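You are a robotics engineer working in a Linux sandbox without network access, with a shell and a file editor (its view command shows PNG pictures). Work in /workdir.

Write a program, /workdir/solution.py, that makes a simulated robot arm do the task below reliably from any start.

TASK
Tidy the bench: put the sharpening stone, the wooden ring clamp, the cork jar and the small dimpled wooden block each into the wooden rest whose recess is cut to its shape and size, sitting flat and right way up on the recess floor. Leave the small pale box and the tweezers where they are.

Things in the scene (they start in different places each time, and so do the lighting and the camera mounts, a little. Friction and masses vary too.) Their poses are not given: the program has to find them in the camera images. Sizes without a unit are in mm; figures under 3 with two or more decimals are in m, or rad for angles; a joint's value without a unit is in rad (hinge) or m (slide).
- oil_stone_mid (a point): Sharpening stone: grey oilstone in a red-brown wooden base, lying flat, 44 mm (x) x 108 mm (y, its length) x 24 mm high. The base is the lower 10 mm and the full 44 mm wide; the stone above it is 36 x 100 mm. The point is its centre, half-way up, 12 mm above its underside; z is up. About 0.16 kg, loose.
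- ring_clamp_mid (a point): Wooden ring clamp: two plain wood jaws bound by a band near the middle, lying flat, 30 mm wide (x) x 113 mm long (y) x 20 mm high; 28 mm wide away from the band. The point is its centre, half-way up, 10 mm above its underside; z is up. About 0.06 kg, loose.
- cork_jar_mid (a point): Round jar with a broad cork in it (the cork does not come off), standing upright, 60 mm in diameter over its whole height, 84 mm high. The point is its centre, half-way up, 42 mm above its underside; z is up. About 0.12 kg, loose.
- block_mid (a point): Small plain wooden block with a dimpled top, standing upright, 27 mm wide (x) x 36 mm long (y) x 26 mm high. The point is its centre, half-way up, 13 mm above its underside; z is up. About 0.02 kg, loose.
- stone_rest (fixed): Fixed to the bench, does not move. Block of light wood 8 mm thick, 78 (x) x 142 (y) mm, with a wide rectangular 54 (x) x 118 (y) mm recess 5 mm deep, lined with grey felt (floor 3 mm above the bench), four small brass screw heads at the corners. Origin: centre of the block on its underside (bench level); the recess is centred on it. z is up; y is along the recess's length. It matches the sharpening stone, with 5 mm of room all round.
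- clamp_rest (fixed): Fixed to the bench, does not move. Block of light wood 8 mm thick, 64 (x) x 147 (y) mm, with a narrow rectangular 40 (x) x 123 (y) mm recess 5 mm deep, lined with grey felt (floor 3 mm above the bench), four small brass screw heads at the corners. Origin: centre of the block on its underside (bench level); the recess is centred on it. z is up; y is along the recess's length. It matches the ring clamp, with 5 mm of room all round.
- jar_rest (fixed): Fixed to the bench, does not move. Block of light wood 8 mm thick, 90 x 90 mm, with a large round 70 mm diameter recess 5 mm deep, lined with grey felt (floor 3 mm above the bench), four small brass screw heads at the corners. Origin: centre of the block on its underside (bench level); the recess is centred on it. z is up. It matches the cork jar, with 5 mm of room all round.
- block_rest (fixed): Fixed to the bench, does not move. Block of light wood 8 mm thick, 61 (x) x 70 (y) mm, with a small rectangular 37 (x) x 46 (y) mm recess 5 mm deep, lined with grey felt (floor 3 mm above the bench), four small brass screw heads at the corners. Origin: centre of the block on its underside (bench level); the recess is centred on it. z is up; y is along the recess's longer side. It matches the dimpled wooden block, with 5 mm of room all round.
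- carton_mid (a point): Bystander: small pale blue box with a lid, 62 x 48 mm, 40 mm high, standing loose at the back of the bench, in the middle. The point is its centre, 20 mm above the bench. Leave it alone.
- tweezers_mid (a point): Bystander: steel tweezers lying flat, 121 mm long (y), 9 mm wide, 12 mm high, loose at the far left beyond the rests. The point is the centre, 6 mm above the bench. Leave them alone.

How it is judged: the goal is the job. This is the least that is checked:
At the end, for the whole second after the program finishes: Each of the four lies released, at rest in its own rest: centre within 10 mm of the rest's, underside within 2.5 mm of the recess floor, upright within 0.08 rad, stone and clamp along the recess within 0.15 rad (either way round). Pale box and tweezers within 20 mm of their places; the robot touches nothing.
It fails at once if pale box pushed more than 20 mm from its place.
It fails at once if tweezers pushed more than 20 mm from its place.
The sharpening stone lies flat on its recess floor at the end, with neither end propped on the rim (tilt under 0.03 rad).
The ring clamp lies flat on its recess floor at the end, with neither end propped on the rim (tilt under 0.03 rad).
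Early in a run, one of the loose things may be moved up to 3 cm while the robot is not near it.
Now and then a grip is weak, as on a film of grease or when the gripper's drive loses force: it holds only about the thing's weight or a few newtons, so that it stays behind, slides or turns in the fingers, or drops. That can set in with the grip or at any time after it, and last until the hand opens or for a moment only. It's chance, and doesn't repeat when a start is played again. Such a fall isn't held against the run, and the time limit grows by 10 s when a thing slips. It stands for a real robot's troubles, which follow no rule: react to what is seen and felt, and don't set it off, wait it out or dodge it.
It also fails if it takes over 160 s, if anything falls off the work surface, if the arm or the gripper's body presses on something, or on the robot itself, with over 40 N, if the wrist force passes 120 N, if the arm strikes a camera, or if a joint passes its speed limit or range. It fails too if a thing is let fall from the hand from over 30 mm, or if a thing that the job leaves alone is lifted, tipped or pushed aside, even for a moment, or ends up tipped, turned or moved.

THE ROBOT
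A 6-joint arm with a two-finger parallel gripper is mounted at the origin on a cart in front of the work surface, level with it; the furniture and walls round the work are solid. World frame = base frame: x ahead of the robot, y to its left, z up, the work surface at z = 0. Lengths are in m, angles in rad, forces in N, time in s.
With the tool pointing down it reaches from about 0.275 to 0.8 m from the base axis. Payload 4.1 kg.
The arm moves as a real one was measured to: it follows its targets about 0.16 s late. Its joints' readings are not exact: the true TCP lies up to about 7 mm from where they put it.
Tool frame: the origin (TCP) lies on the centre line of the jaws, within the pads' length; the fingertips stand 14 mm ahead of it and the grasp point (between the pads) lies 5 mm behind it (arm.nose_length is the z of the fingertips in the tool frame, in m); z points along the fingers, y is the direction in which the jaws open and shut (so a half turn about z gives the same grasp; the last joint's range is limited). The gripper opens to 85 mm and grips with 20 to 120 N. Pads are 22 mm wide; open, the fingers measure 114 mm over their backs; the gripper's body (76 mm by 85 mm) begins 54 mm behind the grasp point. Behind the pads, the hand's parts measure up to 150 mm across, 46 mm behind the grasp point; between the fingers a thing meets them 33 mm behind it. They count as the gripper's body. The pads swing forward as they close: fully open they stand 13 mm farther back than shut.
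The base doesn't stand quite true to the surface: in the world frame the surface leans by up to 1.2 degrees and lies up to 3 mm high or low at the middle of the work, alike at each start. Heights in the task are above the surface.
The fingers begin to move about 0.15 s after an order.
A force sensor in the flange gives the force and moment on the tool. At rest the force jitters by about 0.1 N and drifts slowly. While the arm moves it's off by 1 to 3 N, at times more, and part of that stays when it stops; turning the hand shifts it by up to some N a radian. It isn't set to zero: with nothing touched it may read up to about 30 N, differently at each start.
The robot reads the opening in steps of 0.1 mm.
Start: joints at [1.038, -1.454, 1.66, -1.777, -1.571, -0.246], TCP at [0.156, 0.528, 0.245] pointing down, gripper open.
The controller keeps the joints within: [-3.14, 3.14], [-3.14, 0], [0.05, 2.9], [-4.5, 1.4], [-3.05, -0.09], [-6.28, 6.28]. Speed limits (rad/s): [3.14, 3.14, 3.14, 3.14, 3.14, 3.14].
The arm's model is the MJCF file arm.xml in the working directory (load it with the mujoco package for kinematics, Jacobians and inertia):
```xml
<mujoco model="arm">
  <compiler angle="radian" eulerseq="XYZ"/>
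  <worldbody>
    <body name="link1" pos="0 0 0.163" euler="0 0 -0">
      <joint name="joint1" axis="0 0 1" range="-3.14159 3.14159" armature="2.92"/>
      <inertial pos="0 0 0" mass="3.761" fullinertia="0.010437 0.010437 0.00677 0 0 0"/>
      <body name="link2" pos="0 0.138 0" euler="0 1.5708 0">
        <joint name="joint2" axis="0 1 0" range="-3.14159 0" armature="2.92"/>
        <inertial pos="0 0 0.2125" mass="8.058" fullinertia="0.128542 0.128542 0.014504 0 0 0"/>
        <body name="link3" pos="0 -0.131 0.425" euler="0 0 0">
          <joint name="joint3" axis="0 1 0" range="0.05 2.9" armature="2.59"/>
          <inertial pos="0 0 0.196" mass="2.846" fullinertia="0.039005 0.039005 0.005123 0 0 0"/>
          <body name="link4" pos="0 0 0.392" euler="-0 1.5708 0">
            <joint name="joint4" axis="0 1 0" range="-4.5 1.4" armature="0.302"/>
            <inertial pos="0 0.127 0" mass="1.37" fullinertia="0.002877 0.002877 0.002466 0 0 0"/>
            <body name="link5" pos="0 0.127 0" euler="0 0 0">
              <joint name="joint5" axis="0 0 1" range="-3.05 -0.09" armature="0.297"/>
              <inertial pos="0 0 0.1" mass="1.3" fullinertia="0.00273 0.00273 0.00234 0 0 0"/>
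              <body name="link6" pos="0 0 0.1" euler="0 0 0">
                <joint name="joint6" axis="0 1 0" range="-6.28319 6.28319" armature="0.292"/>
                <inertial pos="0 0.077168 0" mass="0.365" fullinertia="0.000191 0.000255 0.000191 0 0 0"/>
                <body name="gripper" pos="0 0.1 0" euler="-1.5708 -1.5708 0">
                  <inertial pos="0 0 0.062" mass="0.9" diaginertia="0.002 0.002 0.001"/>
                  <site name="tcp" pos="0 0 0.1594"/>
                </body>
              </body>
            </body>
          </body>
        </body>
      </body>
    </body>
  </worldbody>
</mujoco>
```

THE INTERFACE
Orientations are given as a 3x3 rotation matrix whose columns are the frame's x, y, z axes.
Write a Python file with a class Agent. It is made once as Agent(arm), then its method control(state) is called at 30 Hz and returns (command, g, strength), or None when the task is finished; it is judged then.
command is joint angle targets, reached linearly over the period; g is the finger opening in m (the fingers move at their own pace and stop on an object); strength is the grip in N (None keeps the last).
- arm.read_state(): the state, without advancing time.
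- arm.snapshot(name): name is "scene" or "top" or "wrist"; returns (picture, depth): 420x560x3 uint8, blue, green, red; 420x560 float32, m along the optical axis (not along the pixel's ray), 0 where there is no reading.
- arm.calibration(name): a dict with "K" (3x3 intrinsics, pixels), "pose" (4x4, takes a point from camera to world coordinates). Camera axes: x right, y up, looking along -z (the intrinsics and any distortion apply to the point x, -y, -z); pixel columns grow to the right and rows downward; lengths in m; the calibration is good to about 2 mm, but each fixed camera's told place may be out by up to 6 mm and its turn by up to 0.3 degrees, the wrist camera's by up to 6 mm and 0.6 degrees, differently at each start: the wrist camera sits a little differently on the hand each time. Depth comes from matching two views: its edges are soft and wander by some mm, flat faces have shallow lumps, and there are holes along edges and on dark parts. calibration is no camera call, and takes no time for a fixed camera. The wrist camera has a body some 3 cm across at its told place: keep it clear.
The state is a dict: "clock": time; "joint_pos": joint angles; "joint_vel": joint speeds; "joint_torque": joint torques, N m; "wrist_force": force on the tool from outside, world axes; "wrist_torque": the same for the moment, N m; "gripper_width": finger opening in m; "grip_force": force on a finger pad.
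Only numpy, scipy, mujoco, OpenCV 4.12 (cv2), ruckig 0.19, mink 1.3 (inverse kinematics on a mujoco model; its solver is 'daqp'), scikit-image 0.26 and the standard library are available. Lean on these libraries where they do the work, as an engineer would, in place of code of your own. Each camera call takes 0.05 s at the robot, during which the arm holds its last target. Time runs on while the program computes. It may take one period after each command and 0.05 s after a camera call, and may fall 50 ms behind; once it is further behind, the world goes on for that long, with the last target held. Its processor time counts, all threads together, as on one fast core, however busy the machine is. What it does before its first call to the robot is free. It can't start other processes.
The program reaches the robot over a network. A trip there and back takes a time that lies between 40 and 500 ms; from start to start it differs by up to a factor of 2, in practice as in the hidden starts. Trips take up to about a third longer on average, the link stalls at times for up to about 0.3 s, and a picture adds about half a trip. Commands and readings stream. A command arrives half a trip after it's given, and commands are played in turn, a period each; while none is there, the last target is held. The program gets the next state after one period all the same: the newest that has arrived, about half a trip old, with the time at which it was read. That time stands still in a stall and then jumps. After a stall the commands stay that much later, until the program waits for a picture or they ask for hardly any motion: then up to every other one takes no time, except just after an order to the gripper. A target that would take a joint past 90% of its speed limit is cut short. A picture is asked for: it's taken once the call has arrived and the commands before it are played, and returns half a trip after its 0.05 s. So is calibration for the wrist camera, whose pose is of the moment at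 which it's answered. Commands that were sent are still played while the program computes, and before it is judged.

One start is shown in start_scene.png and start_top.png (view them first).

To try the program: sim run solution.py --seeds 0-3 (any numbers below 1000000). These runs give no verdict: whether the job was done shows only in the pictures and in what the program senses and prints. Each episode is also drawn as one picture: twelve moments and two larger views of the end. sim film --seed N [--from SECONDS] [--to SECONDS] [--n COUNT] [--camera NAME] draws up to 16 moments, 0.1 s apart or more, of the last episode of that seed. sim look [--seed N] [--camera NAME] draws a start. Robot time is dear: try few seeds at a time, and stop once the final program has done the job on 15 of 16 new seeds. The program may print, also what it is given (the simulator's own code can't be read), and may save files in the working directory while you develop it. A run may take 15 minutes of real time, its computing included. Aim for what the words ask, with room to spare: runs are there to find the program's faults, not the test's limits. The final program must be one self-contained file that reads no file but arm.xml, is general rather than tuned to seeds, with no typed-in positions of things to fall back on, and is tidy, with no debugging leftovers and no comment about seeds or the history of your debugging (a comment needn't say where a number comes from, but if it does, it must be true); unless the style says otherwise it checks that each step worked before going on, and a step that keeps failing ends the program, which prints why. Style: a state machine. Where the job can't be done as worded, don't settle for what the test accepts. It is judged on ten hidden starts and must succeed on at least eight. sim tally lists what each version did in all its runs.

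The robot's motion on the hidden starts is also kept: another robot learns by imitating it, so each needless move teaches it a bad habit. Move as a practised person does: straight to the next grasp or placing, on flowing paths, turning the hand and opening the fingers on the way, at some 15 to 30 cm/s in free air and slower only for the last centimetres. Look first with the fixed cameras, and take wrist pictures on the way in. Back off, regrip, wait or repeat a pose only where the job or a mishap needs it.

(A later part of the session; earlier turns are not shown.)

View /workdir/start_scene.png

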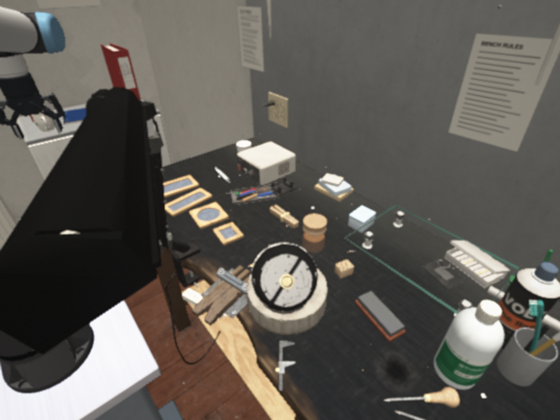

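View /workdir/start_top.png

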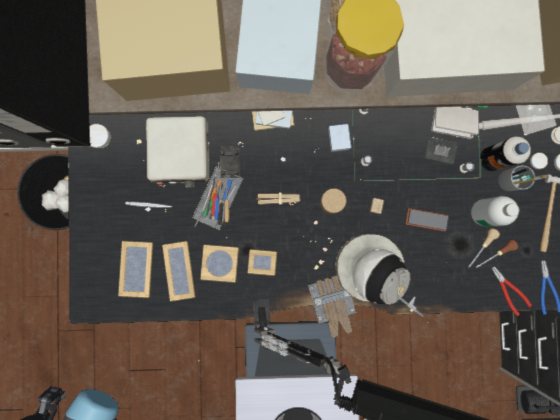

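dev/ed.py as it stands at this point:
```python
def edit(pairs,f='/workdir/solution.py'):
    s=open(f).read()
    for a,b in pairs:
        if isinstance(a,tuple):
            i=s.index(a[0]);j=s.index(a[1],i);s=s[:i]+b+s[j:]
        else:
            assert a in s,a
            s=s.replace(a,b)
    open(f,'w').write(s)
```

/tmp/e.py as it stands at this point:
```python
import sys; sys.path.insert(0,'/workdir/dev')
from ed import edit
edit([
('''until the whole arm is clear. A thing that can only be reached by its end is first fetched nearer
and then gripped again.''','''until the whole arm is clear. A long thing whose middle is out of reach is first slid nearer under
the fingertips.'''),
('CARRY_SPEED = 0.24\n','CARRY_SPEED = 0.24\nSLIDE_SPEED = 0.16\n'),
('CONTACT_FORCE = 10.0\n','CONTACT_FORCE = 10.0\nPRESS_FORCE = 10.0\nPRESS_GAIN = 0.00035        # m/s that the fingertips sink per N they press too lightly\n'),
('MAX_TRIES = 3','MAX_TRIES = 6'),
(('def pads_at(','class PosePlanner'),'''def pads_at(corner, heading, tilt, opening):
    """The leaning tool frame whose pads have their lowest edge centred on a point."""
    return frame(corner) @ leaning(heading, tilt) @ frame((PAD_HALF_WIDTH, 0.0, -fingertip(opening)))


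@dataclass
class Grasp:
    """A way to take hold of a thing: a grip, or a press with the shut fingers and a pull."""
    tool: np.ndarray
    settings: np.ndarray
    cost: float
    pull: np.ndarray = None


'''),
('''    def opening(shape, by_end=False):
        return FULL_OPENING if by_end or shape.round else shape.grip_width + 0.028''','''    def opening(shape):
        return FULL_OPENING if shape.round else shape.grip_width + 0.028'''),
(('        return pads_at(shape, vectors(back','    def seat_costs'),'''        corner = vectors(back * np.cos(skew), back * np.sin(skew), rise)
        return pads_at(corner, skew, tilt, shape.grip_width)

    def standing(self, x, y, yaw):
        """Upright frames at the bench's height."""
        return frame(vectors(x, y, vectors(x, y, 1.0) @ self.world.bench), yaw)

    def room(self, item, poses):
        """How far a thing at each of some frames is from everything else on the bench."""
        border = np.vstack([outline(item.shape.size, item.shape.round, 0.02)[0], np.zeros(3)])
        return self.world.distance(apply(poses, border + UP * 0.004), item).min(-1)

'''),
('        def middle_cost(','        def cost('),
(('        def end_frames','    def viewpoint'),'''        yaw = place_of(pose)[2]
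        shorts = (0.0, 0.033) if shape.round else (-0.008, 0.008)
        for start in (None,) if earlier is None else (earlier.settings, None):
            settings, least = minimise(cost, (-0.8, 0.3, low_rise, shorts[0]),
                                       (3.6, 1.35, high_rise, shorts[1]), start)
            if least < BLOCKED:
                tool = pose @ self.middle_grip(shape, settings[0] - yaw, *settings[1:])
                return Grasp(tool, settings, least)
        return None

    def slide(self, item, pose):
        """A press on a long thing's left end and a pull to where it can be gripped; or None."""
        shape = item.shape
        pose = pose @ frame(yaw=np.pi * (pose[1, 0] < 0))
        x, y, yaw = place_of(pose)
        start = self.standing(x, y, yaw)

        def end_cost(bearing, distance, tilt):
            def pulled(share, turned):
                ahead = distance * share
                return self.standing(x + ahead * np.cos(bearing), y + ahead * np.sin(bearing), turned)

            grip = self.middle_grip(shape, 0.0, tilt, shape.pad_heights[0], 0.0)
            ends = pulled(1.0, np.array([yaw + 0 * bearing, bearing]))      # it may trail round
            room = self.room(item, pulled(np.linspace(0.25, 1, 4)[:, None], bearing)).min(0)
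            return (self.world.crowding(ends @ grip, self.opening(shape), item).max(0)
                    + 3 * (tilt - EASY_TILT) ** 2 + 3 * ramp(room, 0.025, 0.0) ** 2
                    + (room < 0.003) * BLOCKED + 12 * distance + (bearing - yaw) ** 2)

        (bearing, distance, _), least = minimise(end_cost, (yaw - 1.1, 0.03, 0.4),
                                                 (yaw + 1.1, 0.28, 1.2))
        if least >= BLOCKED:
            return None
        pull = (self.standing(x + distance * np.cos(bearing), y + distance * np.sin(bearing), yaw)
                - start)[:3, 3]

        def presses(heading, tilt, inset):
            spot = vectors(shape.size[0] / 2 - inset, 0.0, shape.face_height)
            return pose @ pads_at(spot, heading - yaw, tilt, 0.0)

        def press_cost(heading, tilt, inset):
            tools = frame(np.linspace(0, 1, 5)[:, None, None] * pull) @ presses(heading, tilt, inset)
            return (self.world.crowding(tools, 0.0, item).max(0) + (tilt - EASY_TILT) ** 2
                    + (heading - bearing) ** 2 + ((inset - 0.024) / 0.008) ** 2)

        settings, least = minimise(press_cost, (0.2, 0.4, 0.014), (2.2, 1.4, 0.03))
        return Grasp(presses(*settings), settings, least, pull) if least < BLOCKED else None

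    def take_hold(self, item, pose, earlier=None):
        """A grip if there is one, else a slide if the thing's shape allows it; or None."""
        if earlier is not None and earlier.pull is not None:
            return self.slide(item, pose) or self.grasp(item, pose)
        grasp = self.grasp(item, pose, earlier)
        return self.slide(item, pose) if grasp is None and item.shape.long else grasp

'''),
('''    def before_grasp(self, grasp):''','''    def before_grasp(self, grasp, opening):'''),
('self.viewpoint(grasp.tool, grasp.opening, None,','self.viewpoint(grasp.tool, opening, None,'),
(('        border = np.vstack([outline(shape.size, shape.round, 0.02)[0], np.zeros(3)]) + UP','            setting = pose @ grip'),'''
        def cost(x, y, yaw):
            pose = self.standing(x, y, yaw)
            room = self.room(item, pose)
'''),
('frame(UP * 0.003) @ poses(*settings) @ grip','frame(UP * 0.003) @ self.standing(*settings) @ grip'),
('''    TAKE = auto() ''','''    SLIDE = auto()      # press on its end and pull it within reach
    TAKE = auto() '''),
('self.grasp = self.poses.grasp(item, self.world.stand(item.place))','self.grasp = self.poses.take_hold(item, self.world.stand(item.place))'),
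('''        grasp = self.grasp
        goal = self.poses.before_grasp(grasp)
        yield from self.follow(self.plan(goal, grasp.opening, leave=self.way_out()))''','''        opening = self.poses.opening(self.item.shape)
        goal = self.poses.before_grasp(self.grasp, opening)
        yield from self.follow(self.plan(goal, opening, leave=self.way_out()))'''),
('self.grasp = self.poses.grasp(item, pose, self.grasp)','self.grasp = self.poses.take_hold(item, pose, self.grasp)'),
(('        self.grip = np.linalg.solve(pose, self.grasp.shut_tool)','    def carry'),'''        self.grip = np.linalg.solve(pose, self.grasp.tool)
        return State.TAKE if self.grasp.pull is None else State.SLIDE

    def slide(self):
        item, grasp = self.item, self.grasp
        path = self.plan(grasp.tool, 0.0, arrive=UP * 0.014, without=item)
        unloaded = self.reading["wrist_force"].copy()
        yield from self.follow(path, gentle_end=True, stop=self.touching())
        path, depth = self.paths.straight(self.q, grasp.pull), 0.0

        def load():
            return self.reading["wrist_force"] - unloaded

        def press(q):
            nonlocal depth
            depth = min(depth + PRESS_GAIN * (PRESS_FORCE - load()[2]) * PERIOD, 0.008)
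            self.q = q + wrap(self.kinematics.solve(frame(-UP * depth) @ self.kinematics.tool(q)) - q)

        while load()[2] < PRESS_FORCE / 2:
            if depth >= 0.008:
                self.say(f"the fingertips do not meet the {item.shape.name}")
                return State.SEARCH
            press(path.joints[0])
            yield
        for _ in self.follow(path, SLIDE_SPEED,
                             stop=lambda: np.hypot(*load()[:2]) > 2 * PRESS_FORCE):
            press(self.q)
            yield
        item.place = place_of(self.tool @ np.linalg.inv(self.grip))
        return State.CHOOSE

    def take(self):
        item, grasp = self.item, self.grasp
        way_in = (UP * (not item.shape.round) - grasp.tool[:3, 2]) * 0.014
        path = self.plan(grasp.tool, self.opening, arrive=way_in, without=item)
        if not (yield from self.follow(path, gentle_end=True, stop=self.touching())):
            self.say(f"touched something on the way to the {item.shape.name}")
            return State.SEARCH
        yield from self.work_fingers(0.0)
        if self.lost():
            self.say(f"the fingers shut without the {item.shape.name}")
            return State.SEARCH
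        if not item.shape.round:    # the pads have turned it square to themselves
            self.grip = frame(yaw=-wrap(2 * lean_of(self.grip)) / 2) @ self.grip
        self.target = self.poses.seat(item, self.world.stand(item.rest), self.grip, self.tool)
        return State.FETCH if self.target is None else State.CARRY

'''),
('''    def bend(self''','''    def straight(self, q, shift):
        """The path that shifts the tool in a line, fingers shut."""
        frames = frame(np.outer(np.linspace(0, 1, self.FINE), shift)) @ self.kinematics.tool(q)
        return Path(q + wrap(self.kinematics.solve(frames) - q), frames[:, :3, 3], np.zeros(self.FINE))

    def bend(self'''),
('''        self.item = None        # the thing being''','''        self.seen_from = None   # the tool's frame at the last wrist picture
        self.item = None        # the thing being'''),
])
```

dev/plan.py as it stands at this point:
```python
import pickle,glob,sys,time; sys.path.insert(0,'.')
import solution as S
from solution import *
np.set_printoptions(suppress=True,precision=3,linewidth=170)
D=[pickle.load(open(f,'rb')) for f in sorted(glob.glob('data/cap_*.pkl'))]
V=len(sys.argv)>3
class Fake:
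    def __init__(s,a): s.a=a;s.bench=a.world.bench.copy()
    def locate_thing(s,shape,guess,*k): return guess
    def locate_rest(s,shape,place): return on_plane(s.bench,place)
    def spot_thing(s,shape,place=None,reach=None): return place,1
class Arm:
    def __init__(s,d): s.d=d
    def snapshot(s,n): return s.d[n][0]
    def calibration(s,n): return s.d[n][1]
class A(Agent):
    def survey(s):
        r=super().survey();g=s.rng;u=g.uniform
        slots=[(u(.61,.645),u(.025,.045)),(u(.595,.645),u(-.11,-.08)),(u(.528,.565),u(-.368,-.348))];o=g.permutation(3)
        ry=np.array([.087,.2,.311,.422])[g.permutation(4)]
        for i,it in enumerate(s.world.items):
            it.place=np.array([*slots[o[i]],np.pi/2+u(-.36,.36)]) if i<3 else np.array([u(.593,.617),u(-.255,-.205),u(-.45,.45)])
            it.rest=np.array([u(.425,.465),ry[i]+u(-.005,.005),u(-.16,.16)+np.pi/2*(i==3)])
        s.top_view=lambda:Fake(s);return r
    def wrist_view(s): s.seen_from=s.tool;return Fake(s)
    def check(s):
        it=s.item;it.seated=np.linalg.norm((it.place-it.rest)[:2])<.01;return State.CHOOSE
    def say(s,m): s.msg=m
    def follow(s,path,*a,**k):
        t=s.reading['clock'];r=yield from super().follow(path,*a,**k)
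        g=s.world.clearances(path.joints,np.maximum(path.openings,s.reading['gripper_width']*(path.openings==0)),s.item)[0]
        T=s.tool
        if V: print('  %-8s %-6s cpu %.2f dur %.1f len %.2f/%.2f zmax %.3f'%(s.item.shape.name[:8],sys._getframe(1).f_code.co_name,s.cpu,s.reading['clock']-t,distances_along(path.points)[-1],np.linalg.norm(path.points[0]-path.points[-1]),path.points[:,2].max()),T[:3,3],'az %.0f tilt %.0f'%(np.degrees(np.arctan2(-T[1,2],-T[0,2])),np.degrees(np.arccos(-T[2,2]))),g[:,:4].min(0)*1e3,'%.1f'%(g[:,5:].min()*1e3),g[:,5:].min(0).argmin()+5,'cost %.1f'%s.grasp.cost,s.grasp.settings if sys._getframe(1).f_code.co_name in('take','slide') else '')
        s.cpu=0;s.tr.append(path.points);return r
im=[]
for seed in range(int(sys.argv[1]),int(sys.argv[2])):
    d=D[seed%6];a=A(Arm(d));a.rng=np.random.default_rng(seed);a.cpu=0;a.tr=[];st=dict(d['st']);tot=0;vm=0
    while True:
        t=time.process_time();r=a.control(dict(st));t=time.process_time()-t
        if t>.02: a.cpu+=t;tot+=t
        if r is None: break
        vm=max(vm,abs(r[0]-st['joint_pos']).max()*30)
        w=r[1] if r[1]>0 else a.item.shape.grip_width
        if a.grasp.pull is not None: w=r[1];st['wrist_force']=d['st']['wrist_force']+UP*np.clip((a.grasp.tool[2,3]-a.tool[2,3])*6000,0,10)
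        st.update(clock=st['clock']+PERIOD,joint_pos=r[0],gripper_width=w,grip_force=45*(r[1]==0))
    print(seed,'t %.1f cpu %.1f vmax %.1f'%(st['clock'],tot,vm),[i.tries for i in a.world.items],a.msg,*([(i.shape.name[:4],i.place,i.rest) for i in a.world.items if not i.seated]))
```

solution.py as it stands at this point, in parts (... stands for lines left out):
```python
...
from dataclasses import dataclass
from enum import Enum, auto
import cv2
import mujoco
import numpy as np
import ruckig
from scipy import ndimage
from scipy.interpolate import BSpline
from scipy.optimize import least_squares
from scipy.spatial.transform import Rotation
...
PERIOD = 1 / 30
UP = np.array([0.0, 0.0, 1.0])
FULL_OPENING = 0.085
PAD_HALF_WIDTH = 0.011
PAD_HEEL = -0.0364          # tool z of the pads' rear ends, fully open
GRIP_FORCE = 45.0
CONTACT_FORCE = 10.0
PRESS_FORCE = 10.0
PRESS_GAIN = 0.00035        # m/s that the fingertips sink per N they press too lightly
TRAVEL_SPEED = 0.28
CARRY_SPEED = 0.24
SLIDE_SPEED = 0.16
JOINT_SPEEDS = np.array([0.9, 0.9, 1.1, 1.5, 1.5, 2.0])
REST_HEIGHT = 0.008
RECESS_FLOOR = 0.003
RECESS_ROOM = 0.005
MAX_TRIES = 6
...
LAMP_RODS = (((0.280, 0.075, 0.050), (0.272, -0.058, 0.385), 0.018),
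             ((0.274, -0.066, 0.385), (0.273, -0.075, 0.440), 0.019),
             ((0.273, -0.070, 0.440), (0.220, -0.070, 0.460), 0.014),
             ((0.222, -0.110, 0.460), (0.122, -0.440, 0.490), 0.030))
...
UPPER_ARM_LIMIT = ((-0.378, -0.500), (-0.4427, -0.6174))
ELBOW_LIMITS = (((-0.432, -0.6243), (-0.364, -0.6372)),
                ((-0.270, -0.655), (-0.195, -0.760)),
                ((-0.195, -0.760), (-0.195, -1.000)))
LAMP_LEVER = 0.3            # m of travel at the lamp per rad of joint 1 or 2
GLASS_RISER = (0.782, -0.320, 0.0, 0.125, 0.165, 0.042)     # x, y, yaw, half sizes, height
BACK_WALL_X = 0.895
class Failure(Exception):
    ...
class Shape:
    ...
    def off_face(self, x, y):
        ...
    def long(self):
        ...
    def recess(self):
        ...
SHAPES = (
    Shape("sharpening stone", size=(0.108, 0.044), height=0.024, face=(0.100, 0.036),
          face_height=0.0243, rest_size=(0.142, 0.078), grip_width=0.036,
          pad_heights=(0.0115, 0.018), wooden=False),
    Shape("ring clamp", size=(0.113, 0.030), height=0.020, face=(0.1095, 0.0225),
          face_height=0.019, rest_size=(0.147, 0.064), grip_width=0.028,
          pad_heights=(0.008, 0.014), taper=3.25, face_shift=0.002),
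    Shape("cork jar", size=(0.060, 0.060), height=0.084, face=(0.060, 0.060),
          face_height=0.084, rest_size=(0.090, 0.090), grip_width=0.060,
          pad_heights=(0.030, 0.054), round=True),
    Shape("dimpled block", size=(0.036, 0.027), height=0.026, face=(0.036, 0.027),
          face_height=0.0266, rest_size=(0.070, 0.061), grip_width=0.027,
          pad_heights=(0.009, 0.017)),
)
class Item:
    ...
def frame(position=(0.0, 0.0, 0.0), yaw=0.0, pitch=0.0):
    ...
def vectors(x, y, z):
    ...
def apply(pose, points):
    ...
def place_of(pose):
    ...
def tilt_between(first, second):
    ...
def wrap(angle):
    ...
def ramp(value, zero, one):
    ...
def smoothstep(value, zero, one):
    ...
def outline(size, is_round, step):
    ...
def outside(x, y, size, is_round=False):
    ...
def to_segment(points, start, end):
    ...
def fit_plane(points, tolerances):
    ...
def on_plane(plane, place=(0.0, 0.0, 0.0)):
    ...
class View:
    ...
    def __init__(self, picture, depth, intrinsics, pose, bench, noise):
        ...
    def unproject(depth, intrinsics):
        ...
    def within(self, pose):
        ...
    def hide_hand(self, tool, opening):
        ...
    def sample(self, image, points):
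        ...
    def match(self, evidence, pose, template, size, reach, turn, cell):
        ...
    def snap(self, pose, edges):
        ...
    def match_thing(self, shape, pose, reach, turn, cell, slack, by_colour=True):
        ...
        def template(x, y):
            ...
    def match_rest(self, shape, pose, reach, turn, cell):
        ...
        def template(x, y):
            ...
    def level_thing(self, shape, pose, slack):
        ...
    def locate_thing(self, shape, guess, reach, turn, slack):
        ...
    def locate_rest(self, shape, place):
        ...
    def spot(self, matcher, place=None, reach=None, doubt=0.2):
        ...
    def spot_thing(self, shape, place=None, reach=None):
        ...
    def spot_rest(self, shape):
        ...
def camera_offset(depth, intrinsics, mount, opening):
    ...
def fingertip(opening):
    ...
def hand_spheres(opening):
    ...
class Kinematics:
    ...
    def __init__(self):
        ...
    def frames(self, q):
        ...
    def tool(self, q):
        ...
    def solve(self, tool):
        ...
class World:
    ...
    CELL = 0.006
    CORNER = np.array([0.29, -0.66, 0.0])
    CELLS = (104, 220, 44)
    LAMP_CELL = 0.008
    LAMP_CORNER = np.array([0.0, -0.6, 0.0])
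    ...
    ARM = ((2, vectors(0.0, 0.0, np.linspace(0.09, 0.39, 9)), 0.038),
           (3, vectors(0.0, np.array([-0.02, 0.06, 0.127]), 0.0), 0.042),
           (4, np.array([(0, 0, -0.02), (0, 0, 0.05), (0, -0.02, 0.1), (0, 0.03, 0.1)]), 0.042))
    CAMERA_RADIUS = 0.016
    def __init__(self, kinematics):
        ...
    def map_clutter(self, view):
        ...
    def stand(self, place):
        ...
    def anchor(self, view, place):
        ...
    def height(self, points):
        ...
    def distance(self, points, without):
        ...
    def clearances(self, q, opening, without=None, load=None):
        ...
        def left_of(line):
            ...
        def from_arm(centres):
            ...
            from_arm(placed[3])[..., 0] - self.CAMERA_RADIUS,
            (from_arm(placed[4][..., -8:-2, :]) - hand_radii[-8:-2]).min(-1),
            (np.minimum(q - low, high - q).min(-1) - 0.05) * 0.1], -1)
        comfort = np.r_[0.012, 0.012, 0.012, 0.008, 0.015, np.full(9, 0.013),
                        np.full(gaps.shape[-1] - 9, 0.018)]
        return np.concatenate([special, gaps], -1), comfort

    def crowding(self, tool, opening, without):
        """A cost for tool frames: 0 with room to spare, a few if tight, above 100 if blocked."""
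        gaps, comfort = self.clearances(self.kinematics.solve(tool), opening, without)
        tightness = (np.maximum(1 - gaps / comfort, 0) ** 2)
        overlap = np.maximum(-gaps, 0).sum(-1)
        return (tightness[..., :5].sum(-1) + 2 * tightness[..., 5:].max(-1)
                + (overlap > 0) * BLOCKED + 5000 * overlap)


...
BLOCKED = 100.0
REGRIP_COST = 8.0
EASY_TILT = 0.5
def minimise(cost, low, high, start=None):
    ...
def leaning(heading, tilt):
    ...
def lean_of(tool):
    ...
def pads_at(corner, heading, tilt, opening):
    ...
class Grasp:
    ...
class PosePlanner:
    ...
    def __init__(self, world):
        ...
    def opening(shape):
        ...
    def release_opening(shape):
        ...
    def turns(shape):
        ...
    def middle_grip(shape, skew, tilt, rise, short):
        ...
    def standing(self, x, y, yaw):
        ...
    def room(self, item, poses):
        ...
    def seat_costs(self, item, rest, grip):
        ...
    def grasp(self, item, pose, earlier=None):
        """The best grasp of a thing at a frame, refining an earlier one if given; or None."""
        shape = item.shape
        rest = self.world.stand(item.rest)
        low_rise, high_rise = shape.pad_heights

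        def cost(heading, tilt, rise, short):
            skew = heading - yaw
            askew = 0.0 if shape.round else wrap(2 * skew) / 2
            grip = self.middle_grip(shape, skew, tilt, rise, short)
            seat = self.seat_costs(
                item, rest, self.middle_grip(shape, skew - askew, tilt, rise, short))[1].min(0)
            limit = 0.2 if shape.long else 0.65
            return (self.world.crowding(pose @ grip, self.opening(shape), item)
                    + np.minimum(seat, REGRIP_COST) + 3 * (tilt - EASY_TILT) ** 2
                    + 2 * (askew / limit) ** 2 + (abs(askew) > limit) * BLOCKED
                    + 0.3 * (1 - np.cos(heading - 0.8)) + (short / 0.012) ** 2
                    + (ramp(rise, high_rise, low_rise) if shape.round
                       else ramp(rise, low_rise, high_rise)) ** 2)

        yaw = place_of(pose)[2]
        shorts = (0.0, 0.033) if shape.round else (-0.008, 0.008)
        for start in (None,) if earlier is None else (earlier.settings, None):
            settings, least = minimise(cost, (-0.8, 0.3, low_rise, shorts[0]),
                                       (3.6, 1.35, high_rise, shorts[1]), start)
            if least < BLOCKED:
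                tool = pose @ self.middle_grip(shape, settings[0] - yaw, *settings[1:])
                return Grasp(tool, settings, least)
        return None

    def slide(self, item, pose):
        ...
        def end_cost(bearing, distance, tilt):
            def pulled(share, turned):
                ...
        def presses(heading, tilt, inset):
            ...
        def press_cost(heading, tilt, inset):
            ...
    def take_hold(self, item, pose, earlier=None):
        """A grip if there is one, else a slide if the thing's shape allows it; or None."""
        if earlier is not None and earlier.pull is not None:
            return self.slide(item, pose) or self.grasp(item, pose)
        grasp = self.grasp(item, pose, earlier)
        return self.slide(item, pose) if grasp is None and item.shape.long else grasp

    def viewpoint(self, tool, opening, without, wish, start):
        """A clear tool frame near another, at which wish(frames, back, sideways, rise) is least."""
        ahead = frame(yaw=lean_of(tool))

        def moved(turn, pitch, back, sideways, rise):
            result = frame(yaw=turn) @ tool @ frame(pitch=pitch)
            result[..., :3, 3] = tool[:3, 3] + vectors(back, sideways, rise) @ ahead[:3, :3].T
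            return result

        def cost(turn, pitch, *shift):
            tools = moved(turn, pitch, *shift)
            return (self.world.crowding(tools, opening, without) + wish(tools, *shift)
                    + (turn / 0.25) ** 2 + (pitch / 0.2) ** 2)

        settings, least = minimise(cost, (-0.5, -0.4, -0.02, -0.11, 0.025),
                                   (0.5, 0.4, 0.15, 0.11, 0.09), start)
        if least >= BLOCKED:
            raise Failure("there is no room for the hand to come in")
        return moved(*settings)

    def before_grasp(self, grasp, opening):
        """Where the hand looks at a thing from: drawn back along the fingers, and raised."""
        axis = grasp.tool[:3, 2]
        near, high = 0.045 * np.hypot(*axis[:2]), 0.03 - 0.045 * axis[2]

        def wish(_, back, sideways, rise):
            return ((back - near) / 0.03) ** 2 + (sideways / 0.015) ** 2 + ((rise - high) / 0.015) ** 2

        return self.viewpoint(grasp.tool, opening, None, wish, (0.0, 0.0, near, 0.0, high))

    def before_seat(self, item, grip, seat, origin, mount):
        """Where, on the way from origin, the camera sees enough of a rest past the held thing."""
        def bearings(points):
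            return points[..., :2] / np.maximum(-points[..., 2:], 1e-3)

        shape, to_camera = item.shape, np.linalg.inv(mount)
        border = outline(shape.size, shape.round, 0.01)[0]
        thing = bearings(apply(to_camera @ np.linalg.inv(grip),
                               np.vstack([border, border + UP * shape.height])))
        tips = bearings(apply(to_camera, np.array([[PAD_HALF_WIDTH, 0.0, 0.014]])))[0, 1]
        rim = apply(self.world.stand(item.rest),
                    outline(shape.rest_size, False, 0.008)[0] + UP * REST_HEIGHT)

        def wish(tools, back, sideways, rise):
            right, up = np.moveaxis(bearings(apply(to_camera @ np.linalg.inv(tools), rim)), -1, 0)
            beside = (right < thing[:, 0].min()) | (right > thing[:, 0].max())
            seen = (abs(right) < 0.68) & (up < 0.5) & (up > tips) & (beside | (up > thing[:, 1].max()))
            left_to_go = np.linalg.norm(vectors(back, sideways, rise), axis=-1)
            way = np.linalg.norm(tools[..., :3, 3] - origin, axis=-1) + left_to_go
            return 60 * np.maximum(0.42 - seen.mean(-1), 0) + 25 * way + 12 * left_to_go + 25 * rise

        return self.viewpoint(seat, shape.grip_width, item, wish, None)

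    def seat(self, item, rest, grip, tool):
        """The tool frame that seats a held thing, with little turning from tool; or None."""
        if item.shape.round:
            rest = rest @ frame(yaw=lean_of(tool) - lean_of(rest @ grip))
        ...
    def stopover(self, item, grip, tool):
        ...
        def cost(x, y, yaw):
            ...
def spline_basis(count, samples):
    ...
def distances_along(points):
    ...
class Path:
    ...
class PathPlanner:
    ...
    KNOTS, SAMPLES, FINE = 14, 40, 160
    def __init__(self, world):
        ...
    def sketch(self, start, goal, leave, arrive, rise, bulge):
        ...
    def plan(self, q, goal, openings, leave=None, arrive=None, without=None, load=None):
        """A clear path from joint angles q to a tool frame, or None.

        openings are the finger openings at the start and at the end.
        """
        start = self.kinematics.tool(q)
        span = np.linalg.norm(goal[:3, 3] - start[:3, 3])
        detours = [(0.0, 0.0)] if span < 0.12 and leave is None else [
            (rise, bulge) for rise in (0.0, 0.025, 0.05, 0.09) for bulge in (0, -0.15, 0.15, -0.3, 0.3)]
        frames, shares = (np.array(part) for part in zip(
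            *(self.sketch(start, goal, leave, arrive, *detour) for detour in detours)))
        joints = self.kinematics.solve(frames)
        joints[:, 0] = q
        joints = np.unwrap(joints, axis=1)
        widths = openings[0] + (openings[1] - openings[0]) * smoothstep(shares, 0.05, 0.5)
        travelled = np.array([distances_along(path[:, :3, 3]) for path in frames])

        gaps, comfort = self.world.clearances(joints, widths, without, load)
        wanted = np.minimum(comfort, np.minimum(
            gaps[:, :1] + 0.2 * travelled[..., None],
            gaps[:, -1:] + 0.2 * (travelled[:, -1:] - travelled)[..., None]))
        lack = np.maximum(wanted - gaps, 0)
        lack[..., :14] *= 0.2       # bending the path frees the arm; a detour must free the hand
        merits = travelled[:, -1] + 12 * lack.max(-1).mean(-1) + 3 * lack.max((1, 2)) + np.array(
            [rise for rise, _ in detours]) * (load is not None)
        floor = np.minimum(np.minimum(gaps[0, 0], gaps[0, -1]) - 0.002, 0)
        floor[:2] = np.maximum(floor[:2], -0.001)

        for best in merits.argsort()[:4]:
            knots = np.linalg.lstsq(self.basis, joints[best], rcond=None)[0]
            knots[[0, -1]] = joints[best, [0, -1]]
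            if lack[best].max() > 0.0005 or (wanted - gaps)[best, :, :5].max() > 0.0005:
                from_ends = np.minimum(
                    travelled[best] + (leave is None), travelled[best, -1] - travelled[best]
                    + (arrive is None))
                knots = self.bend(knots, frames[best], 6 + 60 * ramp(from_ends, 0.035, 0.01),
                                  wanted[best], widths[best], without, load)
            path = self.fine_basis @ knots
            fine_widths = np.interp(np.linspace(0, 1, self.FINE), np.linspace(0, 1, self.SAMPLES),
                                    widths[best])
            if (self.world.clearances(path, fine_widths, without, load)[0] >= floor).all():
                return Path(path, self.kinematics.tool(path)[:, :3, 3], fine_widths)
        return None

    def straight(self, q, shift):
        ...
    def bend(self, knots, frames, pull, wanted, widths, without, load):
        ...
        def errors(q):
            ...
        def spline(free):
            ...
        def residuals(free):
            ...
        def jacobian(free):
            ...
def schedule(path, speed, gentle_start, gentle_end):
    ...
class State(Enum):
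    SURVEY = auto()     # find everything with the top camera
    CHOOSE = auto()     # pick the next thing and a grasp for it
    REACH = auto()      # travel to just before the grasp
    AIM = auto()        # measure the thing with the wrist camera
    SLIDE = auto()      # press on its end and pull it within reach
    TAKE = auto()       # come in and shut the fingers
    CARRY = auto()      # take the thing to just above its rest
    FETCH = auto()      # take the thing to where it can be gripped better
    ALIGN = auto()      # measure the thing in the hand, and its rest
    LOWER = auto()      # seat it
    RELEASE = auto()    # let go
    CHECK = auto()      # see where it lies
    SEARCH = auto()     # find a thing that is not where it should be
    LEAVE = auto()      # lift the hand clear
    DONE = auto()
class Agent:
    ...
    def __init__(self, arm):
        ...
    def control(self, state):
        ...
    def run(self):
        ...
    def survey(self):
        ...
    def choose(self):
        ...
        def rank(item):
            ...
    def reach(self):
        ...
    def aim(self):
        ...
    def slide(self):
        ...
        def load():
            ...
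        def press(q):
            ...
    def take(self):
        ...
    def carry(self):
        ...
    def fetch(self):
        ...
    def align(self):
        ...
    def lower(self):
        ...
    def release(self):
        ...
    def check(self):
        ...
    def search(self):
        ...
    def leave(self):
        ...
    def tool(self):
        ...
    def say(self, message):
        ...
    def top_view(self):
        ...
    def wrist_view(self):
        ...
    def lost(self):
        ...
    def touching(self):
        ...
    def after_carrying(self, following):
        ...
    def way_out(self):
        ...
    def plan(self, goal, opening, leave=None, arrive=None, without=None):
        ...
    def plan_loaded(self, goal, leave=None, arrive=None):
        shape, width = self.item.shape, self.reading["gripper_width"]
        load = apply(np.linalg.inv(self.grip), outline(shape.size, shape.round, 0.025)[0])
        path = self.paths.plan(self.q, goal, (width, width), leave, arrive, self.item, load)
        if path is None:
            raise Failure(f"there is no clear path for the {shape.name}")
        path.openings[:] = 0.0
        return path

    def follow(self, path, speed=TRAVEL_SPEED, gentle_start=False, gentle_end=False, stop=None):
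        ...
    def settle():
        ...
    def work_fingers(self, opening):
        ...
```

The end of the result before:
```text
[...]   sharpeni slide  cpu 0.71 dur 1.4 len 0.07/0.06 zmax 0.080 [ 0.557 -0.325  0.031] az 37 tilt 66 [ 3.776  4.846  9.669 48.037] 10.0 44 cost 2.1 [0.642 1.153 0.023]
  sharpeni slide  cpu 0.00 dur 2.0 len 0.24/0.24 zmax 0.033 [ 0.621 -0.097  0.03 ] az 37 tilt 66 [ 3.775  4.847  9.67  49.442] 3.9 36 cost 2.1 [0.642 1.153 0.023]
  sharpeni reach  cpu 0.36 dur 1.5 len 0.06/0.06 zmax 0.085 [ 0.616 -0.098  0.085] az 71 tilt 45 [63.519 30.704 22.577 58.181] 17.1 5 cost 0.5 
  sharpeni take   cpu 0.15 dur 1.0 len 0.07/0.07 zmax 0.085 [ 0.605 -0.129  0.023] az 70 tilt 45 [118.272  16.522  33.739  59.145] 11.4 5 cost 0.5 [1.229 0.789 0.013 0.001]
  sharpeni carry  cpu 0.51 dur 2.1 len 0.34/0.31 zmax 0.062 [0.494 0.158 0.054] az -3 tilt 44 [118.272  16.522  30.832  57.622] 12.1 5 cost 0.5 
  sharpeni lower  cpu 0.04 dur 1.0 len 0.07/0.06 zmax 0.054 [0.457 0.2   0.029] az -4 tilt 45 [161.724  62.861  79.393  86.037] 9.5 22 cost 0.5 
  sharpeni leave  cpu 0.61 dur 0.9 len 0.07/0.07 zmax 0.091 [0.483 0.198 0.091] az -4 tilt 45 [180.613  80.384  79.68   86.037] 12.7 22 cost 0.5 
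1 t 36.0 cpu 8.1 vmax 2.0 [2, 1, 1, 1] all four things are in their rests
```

```bash
cd /workdir && cat > /tmp/e.py <<'E'
import sys; sys.path.insert(0,'/workdir/dev')
from ed import edit
edit([
('    pull: np.ndarray = None\n','    pull: np.ndarray = None     # the tool frames that the pull passes through\n'),
(('        def presses(heading','    def take_hold'),'''        def presses(shares, heading, tilt, righting, inset):
            spot = vectors(shape.size[0] / 2 - inset, 0.0, shape.face_height)
            pads = pads_at(spot, heading - yaw, tilt - righting * shares, 0.0)
            return frame(shares[..., None] * pull) @ pose @ pads

        def press_cost(heading, tilt, righting, inset):
            tools = presses(np.linspace(0, 1, 5)[:, None], heading, tilt, righting, inset)
            crowding = self.world.crowding(tools, 0.0, item)
            return (crowding.max(0) + crowding.mean(0) + (tilt - righting / 2 - EASY_TILT) ** 2
                    + (heading - bearing) ** 2 + ((inset - 0.024) / 0.008) ** 2)

        settings, least = minimise(press_cost, (0.2, 0.6, 0.0, 0.014), (2.2, 1.4, 0.45, 0.03))
        tools = presses(np.linspace(0, 1, 100), *settings)
        return Grasp(tools[0], settings, least, tools) if least < BLOCKED else None

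'''),
(('    def straight(self','    def bend(self'),'''    def through(self, q, frames):
        """The path through tool frames that begin at joint angles q, fingers shut."""
        joints = q + wrap(self.kinematics.solve(frames) - q)
        return Path(joints, frames[:, :3, 3], np.zeros(len(frames)))

'''),
('''        yield from self.follow(path, gentle_end=True, stop=self.touching())
        path, depth = self.paths.straight(self.q, grasp.pull), 0.0
''','''        if not (yield from self.follow(path, gentle_end=True, stop=self.touching())):
            self.say(f"touched something on the way to the {item.shape.name}")
            return State.SEARCH
        path, depth = self.paths.through(self.q, grasp.pull), 0.0
'''),
('''        item.place = place_of(self.tool @ np.linalg.inv(self.grip))
        return State.CHOOSE

    def take''','''        item.place[:2] += (self.tool - grasp.tool)[:2, 3]
        return State.CHOOSE

    def take'''),
])
E
python /tmp/e.py; sed -i 's/a.grasp.tool\[2,3\]-a.tool\[2,3\])\*6000,0,10)/a.grasp.tool[2,3]-a.tool[2,3])*6000+10*(np.linalg.norm((a.grasp.tool-a.tool)[:2,3])>.003 and st["wrist_force"][2]-d["st"]["wrist_force"][2]>4),0,10)/' dev/plan.py; export OMP_NUM_THREADS=1 OPENBLAS_NUM_THREADS=1;  python dev/plan.py 5 6 v | tail -7; python dev/plan.py 42 43 v | tail -7
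```

```text
  ring cla slide  cpu 0.00 dur 1.9 len 0.22/0.22 zmax 0.033 [ 0.594 -0.113  0.03 ] az 34 tilt 57 [ 0.088  1.108 11.469 49.47 ] 8.0 40 cost 4.1 [0.586 1.208 0.205 0.023]
  ring cla reach  cpu 0.55 dur 2.0 len 0.06/0.05 zmax 0.076 [ 0.585 -0.106  0.076] az 105 tilt 63 [71.654 29.557 11.648 39.887] 12.5 6 cost 2.2 
  ring cla take   cpu 0.34 dur 1.0 len 0.07/0.07 zmax 0.076 [ 0.596 -0.146  0.024] az 108 tilt 62 [103.28   20.858  78.484  42.671] 9.9 5 cost 2.1 [1.89  1.082 0.011 0.001]
  ring cla carry  cpu 0.42 dur 2.6 len 0.23/0.20 zmax 0.055 [0.525 0.043 0.053] az -3 tilt 61 [85.903 20.858 12.096 39.067] 9.9 5 cost 2.1 
  ring cla lower  cpu 0.04 dur 1.1 len 0.09/0.08 zmax 0.053 [0.464 0.09  0.028] az -2 tilt 62 [86.136 25.79  78.778 85.713] 7.0 22 cost 2.1 
  ring cla leave  cpu 0.03 dur 0.8 len 0.06/0.06 zmax 0.081 [0.496 0.089 0.081] az -2 tilt 62 [114.08   34.099  79.147  85.979] 8.1 22 cost 2.1 
5 t 37.8 cpu 8.0 vmax 1.5 [1, 2, 1, 1] all four things are in their rests
  dimpled  lower  cpu 0.03 dur 0.9 len 0.05/0.04 zmax 0.054 [0.432 0.084 0.029] az 82 tilt 44 [263.438 135.346  34.156  64.036] 11.3 22 cost 2.2 
  ring cla reach  cpu 1.18 dur 2.2 len 0.43/0.40 zmax 0.076 [ 0.575 -0.287  0.076] az 33 tilt 67 [12.247  9.575 15.373 50.974] 8.7 23 cost 2.8 
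  ring cla slide  cpu 0.73 dur 1.3 len 0.07/0.06 zmax 0.076 [ 0.54  -0.31   0.028] az 33 tilt 67 [ 3.816  4.144 13.127 49.848] 9.3 45 cost 2.8 [0.571 1.161 0.214 0.023]
  ring cla slide  cpu 0.00 dur 1.8 len 0.21/0.21 zmax 0.030 [ 0.609 -0.108  0.028] az 33 tilt 54 [ 3.816  3.574 15.949 52.58 ] 8.8 40 cost 2.8 [0.571 1.161 0.214 0.023]
  ring cla reach  cpu 0.35 dur 1.6 len 0.06/0.05 zmax 0.077 [ 0.602 -0.107  0.077] az 87 tilt 55 [71.783 27.249 17.42  47.461] 16.3 5 cost 1.5 
  ring cla take   cpu 0.30 dur 1.0 len 0.07/0.07 zmax 0.077 [ 0.601 -0.144  0.021] az 87 tilt 55 [121.111  24.031  41.88   45.705] 10.6 5 cost 1.5 [1.513 0.954 0.011 0.   ]
42 t 30.0 cpu 9.0 vmax 1.6 [1, 2, 1, 1] stopped in CARRY: there is no clear path for the ring clamp ('ring', array([ 0.601, -0.147,  1.53 ]), array([ 0.434,  0.423, -0.14 ]))
```

```bash
cd /workdir && sed -i 's/(0.2, 0.6, 0.0, 0.014), (2.2/(0.2, 0.6, 0.0, 0.010), (2.2/' solution.py && export OMP_NUM_THREADS=1 OPENBLAS_NUM_THREADS=1 && cp solution.py /tmp/solution.py && sed -i 's/^            if (self.world.clearances(path, fine_widths, without, load)\[0\] >= floor).all():/            G=self.world.clearances(path, fine_widths, without, load)[0]-floor\n            if G.min()<0: print("   REJ",detours[best],np.unravel_index(G.argmin(),G.shape),G.min(),path[G.min(1).argmin()], np.degrees(lean_of(goal)),goal[:3,3])\n&/' /tmp/solution.py && sed "s#sys.path.insert(0,'.')#sys.path.insert(0,'/tmp')#" dev/plan.py > /tmp/plan.py && python /tmp/plan.py 42 43; python /tmp/plan.py 48 72
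```

```text
   REJ (0.025, 0) (np.int64(157), np.int64(53)) -0.01500342484249819 [ 0.777 -1.113  2.311 -3.482 -2.261  0.693] -187.98290517704206 [0.398 0.36  0.051]
   REJ (0.05, 0) (np.int64(157), np.int64(53)) -0.01493762131466616 [ 0.773 -1.122  2.31  -3.463 -2.254  0.692] -187.98290517704206 [0.398 0.36  0.051]
   REJ (0.0, 0) (np.int64(158), np.int64(51)) -0.0578418872075898 [ 0.757 -1.048  2.349 -3.512 -2.261  0.686] -187.98290517704206 [0.398 0.36  0.051]
   REJ (0.025, -0.15) (np.int64(158), np.int64(53)) -0.03311548825039614 [ 0.764 -1.078  2.304 -3.483 -2.247  0.675] -187.98290517704206 [0.398 0.36  0.051]
42 t 30.0 cpu 9.2 vmax 1.6 [1, 2, 1, 1] stopped in CARRY: there is no clear path for the ring clamp ('ring', array([ 0.601, -0.147,  1.53 ]), array([ 0.434,  0.423, -0.14 ]))
48 t 31.4 cpu 6.7 vmax 2.0 [1, 1, 1, 1] all four things are in their rests
49 t 36.1 cpu 7.7 vmax 1.7 [2, 1, 1, 1] all four things are in their rests
50 t 37.1 cpu 10.0 vmax 1.8 [1, 2, 1, 1] all four things are in their rests
   REJ (0.05, 0) (np.int64(158), np.int64(52)) -0.033957921604070816 [ 0.715 -1.132  2.331 -3.491 -2.115 -5.713] -182.46627548621177 [0.407 0.361 0.058]
   REJ (0.025, 0) (np.int64(156), np.int64(52)) -0.0025748318828679654 [ 0.735 -1.206  2.365 -3.493 -2.134 -5.699] -182.46627548621177 [0.407 0.361 0.058]
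   REJ (0.0, 0) (np.int64(158), np.int64(52)) -0.03323612425700203 [ 0.715 -1.129  2.335 -3.504 -2.119 -5.715] -182.46627548621177 [0.407 0.361 0.058]
   REJ (0.09, 0) (np.int64(158), np.int64(52)) -0.03528773103133217 [ 0.722 -1.132  2.333 -3.487 -2.12  -5.709] -182.46627548621177 [0.407 0.361 0.058]
51 t 11.2 cpu 5.6 vmax 1.9 [0, 1, 1, 0] stopped in CARRY: there is no clear path for the ring clamp ('shar', array([ 0.557, -0.364,  1.565]), array([ 0.461,  0.203, -0.111])) ('ring', array([ 0.608, -0.103,  1.75 ]), array([ 0.441,  0.427, -0.092])) ('dimp', array([ 0.608, -0.243, -0.401]), array([0.429, 0.086, 1.44 ]))
   REJ (0.025, 0) (np.int64(157), np.int64(61)) -0.011153422542245913 [ 0.301 -0.69   0.926 -0.953 -1.377  3.297] 2.276965073169991 [0.499 0.363 0.056]
   REJ (0.025, -0.15) (np.int64(157), np.int64(61)) -0.012098007150323916 [ 0.301 -0.644  0.848 -0.909 -1.38   3.295] 2.276965073169991 [0.499 0.363 0.056]
   REJ (0.05, 0) (np.int64(157), np.int64(61)) -0.01140425378862195 [ 0.302 -0.691  0.927 -0.955 -1.376  3.295] 2.276965073169991 [0.499 0.363 0.056]
   REJ (0.0, -0.15) (np.int64(157), np.int64(61)) -0.012113847084672976 [ 0.301 -0.647  0.851 -0.912 -1.376  3.293] 2.276965073169991 [0.499 0.363 0.056]
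52 t 32.2 cpu 9.8 vmax 1.6 [1, 2, 1, 1] stopped in CARRY: there is no clear path for the ring clamp ('ring', array([ 0.598, -0.151,  1.268]), array([ 0.464,  0.418, -0.003]))
53 t 32.0 cpu 5.8 vmax 1.7 [1, 1, 1, 1] all four things are in their rests
54 t 24.0 cpu 4.7 vmax 2.0 [1, 1, 1, 0] stopped in CHOOSE: cannot reach the dimpled block ('dimp', array([ 0.613, -0.249, -0.428]), array([0.437, 0.088, 1.715]))
55 t 24.0 cpu 4.9 vmax 1.7 [1, 1, 1, 0] stopped in CHOOSE: cannot reach the dimpled block ('dimp', array([ 0.606, -0.252, -0.428]), array([0.437, 0.088, 1.597]))
56 t 33.1 cpu 7.4 vmax 2.0 [1, 1, 1, 1] all four things are in their rests
57 t 36.1 cpu 8.2 vmax 1.9 [2, 1, 1, 1] all four things are in their rests
58 t 36.1 cpu 8.4 vmax 1.5 [1, 2, 1, 1] all four things are in their rests
59 t 35.7 cpu 9.2 vmax 2.0 [1, 2, 1, 1] all four things are in their rests
60 t 32.3 cpu 6.7 vmax 1.7 [1, 1, 1, 1] all four things are in their rests
61 t 31.5 cpu 7.8 vmax 2.0 [1, 1, 1, 1] all four things are in their rests
62 t 31.9 cpu 7.6 vmax 1.7 [1, 1, 1, 1] all four things are in their rests
63 t 32.6 cpu 7.5 vmax 1.9 [1, 1, 1, 1] all four things are in their rests
64 t 36.4 cpu 8.8 vmax 2.0 [1, 2, 1, 1] all four things are in their rests
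65 t 32.0 cpu 6.1 vmax 2.0 [1, 1, 1, 1] all four things are in their rests
66 t 37.4 cpu 9.8 vmax 2.0 [2, 1, 1, 1] all four things are in their rests
67 t 37.0 cpu 8.9 vmax 1.7 [1, 2, 1, 1] all four things are in their rests
68 t 31.3 cpu 8.8 vmax 1.7 [1, 1, 1, 1] all four things are in their rests
69 t 36.2 cpu 9.7 vmax 1.8 [1, 2, 1, 1] all four things are in their rests
70 t 35.6 cpu 8.5 vmax 2.0 [2, 1, 1, 1] all four things are in their rests
71 t 36.3 cpu 8.9 vmax 2.0 [1, 2, 1, 1] all four things are in their rests
```

```bash
cd /workdir && cat > /tmp/e.py <<'E'
import sys; sys.path.insert(0,'/workdir/dev')
from ed import edit
edit([
('''    def crowding(self, tool, opening, without):''','''    def crowding(self, tool, opening, without, load=None):'''),
('self.clearances(self.kinematics.solve(tool), opening, without)','self.clearances(self.kinematics.solve(tool), opening, without, load)'),
('def viewpoint(self, tool, opening, without, wish, start):','def viewpoint(self, tool, opening, wish, start=None, without=None, load=None):'),
('self.world.crowding(tools, opening, without) + wish','self.world.crowding(tools, opening, without, load) + wish'),
('self.viewpoint(grasp.tool, opening, None, wish, (0.0','self.viewpoint(grasp.tool, opening, wish, (0.0'),
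('self.viewpoint(seat, shape.grip_width, item, wish, None)','self.viewpoint(seat, shape.grip_width, wish, None, item, underside(shape, grip))'),
('''        load = apply(np.linalg.inv(self.grip), outline(shape.size, shape.round, 0.025)[0])
        path = self.paths.plan(self.q, goal, (width, width), leave, arrive, self.item, load)''',
'''        path = self.paths.plan(self.q, goal, (width, width), leave, arrive, self.item,
                               underside(shape, self.grip))'''),
('''@dataclass
class Grasp''','''def underside(shape, grip):
    """Points round the underside of a held thing, in the tool frame."""
    return apply(np.linalg.inv(grip), outline(shape.size, shape.round, 0.02)[0])


@dataclass
class Grasp'''),
('''        return FULL_OPENING if shape.round else shape.grip_width + 0.028''',
'''        return min((shape.grip_width if shape.long else shape.size[0]) + 0.026, FULL_OPENING)'''),
('''            askew = 0.0 if shape.round else wrap(2 * skew) / 2''',
'''            askew = 0.0 if shape.round else wrap(sides * skew) / sides'''),
('''        low_rise, high_rise = shape.pad_heights

''','''        low_rise, high_rise = shape.pad_heights
        sides, limit = (2, 0.2) if shape.long else (4, 0.6)

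'''),
('            limit = 0.2 if shape.long else 0.65\n',''),
('''            self.grip = frame(yaw=-wrap(2 * lean_of(self.grip)) / 2) @ self.grip
''','''            lengthwise = self.reading["gripper_width"] > np.mean(item.shape.size)
            askew = wrap(2 * lean_of(self.grip) + np.pi * lengthwise) / 2
            self.grip = frame(yaw=-askew) @ self.grip
'''),
])
E
python /tmp/e.py; export OMP_NUM_THREADS=1 OPENBLAS_NUM_THREADS=1; cat > dev/map2.py <<'E'
import pickle,glob,sys; sys.path.insert(0,'.')
from solution import *
d=pickle.load(open(sorted(glob.glob('data/cap_*.pkl'))[1],'rb'))
class Arm:
    def snapshot(s,n): return d[n][0]
    def calibration(s,n): return d[n][1]
a=Agent(Arm());a.reading=d['st'];a.survey()
for it in a.world.items: it.place=it.rest.copy();it.seated=True
for k,azs,xs,ys in ((3,(-25,0,25),(.64,.625,.61,.59,.57),(-.19,-.22,-.25,-.28)),(2,(0,),(.59,.565,.545,.525,.505),(-.34,-.355,-.37,-.385,-.4)),(1,(70,110),(.59,.565,.545,.525,.505),(-.34,-.355,-.37,-.385,-.4))):
  it=a.world.items[k]
  for az in azs:
    print(it.shape.name,az,ys)
    for x in xs:
        row=[]
        for y in ys:
            it.place=np.array([x,y,np.radians(az)]);it.seated=False
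            g=a.poses.take_hold(it,a.world.stand(it.place))
            row.append('    --       ' if g is None else '%4.1f h%3.0f t%2.0f'%(g.cost,*np.degrees(g.settings[:2])))
        print('  %.3f'%x,*row,sep=' |')
  it.place=it.rest.copy();it.seated=True
E
python dev/map2.py; for i in 42 51 52 54 55; do python dev/plan.py $i $((i+1)); done
```

```text
dimpled block -25 (-0.19, -0.22, -0.25, -0.28)
  0.640 | 3.7 h -1 t39 | 5.7 h  5 t38 |    --        |    --       
  0.625 | 3.2 h -1 t40 | 4.3 h  8 t40 |    --        |    --       
  0.610 | 2.6 h  0 t43 | 3.9 h  7 t44 | 5.3 h 33 t52 | 5.2 h 33 t52
  0.590 | 2.5 h  2 t47 | 4.4 h 31 t56 | 4.4 h 31 t56 | 4.2 h 32 t56
  0.570 | 2.3 h 74 t61 | 3.9 h 75 t67 | 4.6 h 31 t59 | 4.4 h 31 t59
dimpled block 0 (-0.19, -0.22, -0.25, -0.28)
  0.640 | 2.8 h -0 t38 | 3.9 h  5 t38 |    --        |    --       
  0.625 | 2.1 h  6 t41 | 2.5 h 11 t41 | 3.4 h 18 t44 | 4.9 h 26 t46
  0.610 | 1.4 h  3 t44 | 2.2 h 10 t44 | 3.3 h 16 t45 | 4.4 h 26 t47
  0.590 | 1.1 h  6 t48 | 1.6 h 12 t49 | 2.3 h 19 t50 | 3.3 h 26 t53
  0.570 | 1.3 h  5 t52 | 1.6 h 12 t52 | 2.3 h 19 t54 | 3.3 h 25 t55
dimpled block 25 (-0.19, -0.22, -0.25, -0.28)
  0.640 | 3.6 h  3 t39 | 4.4 h  7 t38 |    --        |    --       
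  0.625 | 2.5 h 13 t43 | 2.4 h 14 t43 | 2.8 h 22 t45 | 3.7 h 28 t47
  0.610 | 2.1 h  7 t45 | 2.3 h 13 t45 | 2.7 h 21 t47 | 3.2 h 28 t48
  0.590 | 1.5 h 14 t50 | 1.5 h 15 t50 | 1.6 h 21 t51 | 2.2 h 29 t53
  0.570 | 1.6 h 15 t54 | 1.5 h 16 t54 | 1.7 h 22 t56 | 2.2 h 26 t56
cork jar 0 (-0.34, -0.355, -0.37, -0.385, -0.4)
  0.590 | 2.4 h 39 t65 | 3.1 h 42 t65 | 4.3 h 46 t66 | 4.2 h 67 t77 | 4.3 h 66 t77
  0.565 | 3.2 h 38 t69 | 4.8 h 40 t66 | 7.2 h 43 t68 |11.1 h 45 t68 |13.8 h 50 t69
  0.545 | 5.5 h 39 t75 | 7.1 h 40 t70 |12.5 h 41 t67 |    --        |    --       
  0.525 | 6.7 h 37 t73 | 9.1 h 39 t73 |    --        |    --        |    --       
  0.505 | 8.0 h 37 t77 |11.7 h 38 t75 |    --        |    --        |    --       
ring clamp 70 (-0.34, -0.355, -0.37, -0.385, -0.4)
  0.590 | 3.1 h 32 t54 | 3.3 h 36 t56 | 3.4 h 40 t58 | 3.9 h 45 t60 | 4.7 h 48 t61
  0.565 | 1.9 h 33 t59 | 2.5 h 37 t61 | 3.1 h 39 t61 | 4.1 h 41 t62 | 5.7 h 45 t64
  0.545 | 2.3 h 33 t63 | 2.8 h 35 t64 | 3.7 h 37 t64 | 5.3 h 40 t65 | 7.4 h 42 t66
  0.525 | 2.4 h 32 t66 | 3.1 h 34 t67 | 4.1 h 36 t67 | 6.2 h 39 t69 | 8.9 h 41 t69
  0.505 | 2.8 h 31 t69 | 3.6 h 33 t70 | 5.0 h 35 t70 | 7.9 h 37 t70 |    --       
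ring clamp 110 (-0.34, -0.355, -0.37, -0.385, -0.4)
  0.590 | 2.1 h 34 t60 | 2.6 h 37 t61 | 3.4 h 39 t62 | 4.3 h 41 t62 | 5.7 h 46 t64
  0.565 | 2.5 h 33 t63 | 3.1 h 35 t64 | 4.0 h 38 t65 | 6.7 h 38 t66 | 8.2 h 42 t68
  0.545 | 2.6 h 33 t67 | 3.4 h 34 t67 | 4.3 h 36 t68 | 6.3 h 40 t70 |    --       
  0.525 | 3.0 h 32 t70 | 3.8 h 33 t70 | 5.3 h 37 t72 | 8.7 h 38 t73 |    --       
  0.505 | 3.5 h 30 t72 | 4.6 h 33 t73 | 7.0 h 36 t75 |    --        |    --       
42 t 35.6 cpu 9.1 vmax 1.6 [1, 2, 1, 1] all four things are in their rests
51 t 37.6 cpu 10.2 vmax 1.9 [2, 1, 1, 1] all four things are in their rests
52 t 37.6 cpu 10.6 vmax 1.5 [1, 2, 1, 1] all four things are in their rests
54 t 31.8 cpu 6.5 vmax 2.0 [1, 1, 1, 1] all four things are in their rests
55 t 31.8 cpu 6.6 vmax 1.7 [1, 1, 1, 1] all four things are in their rests
```

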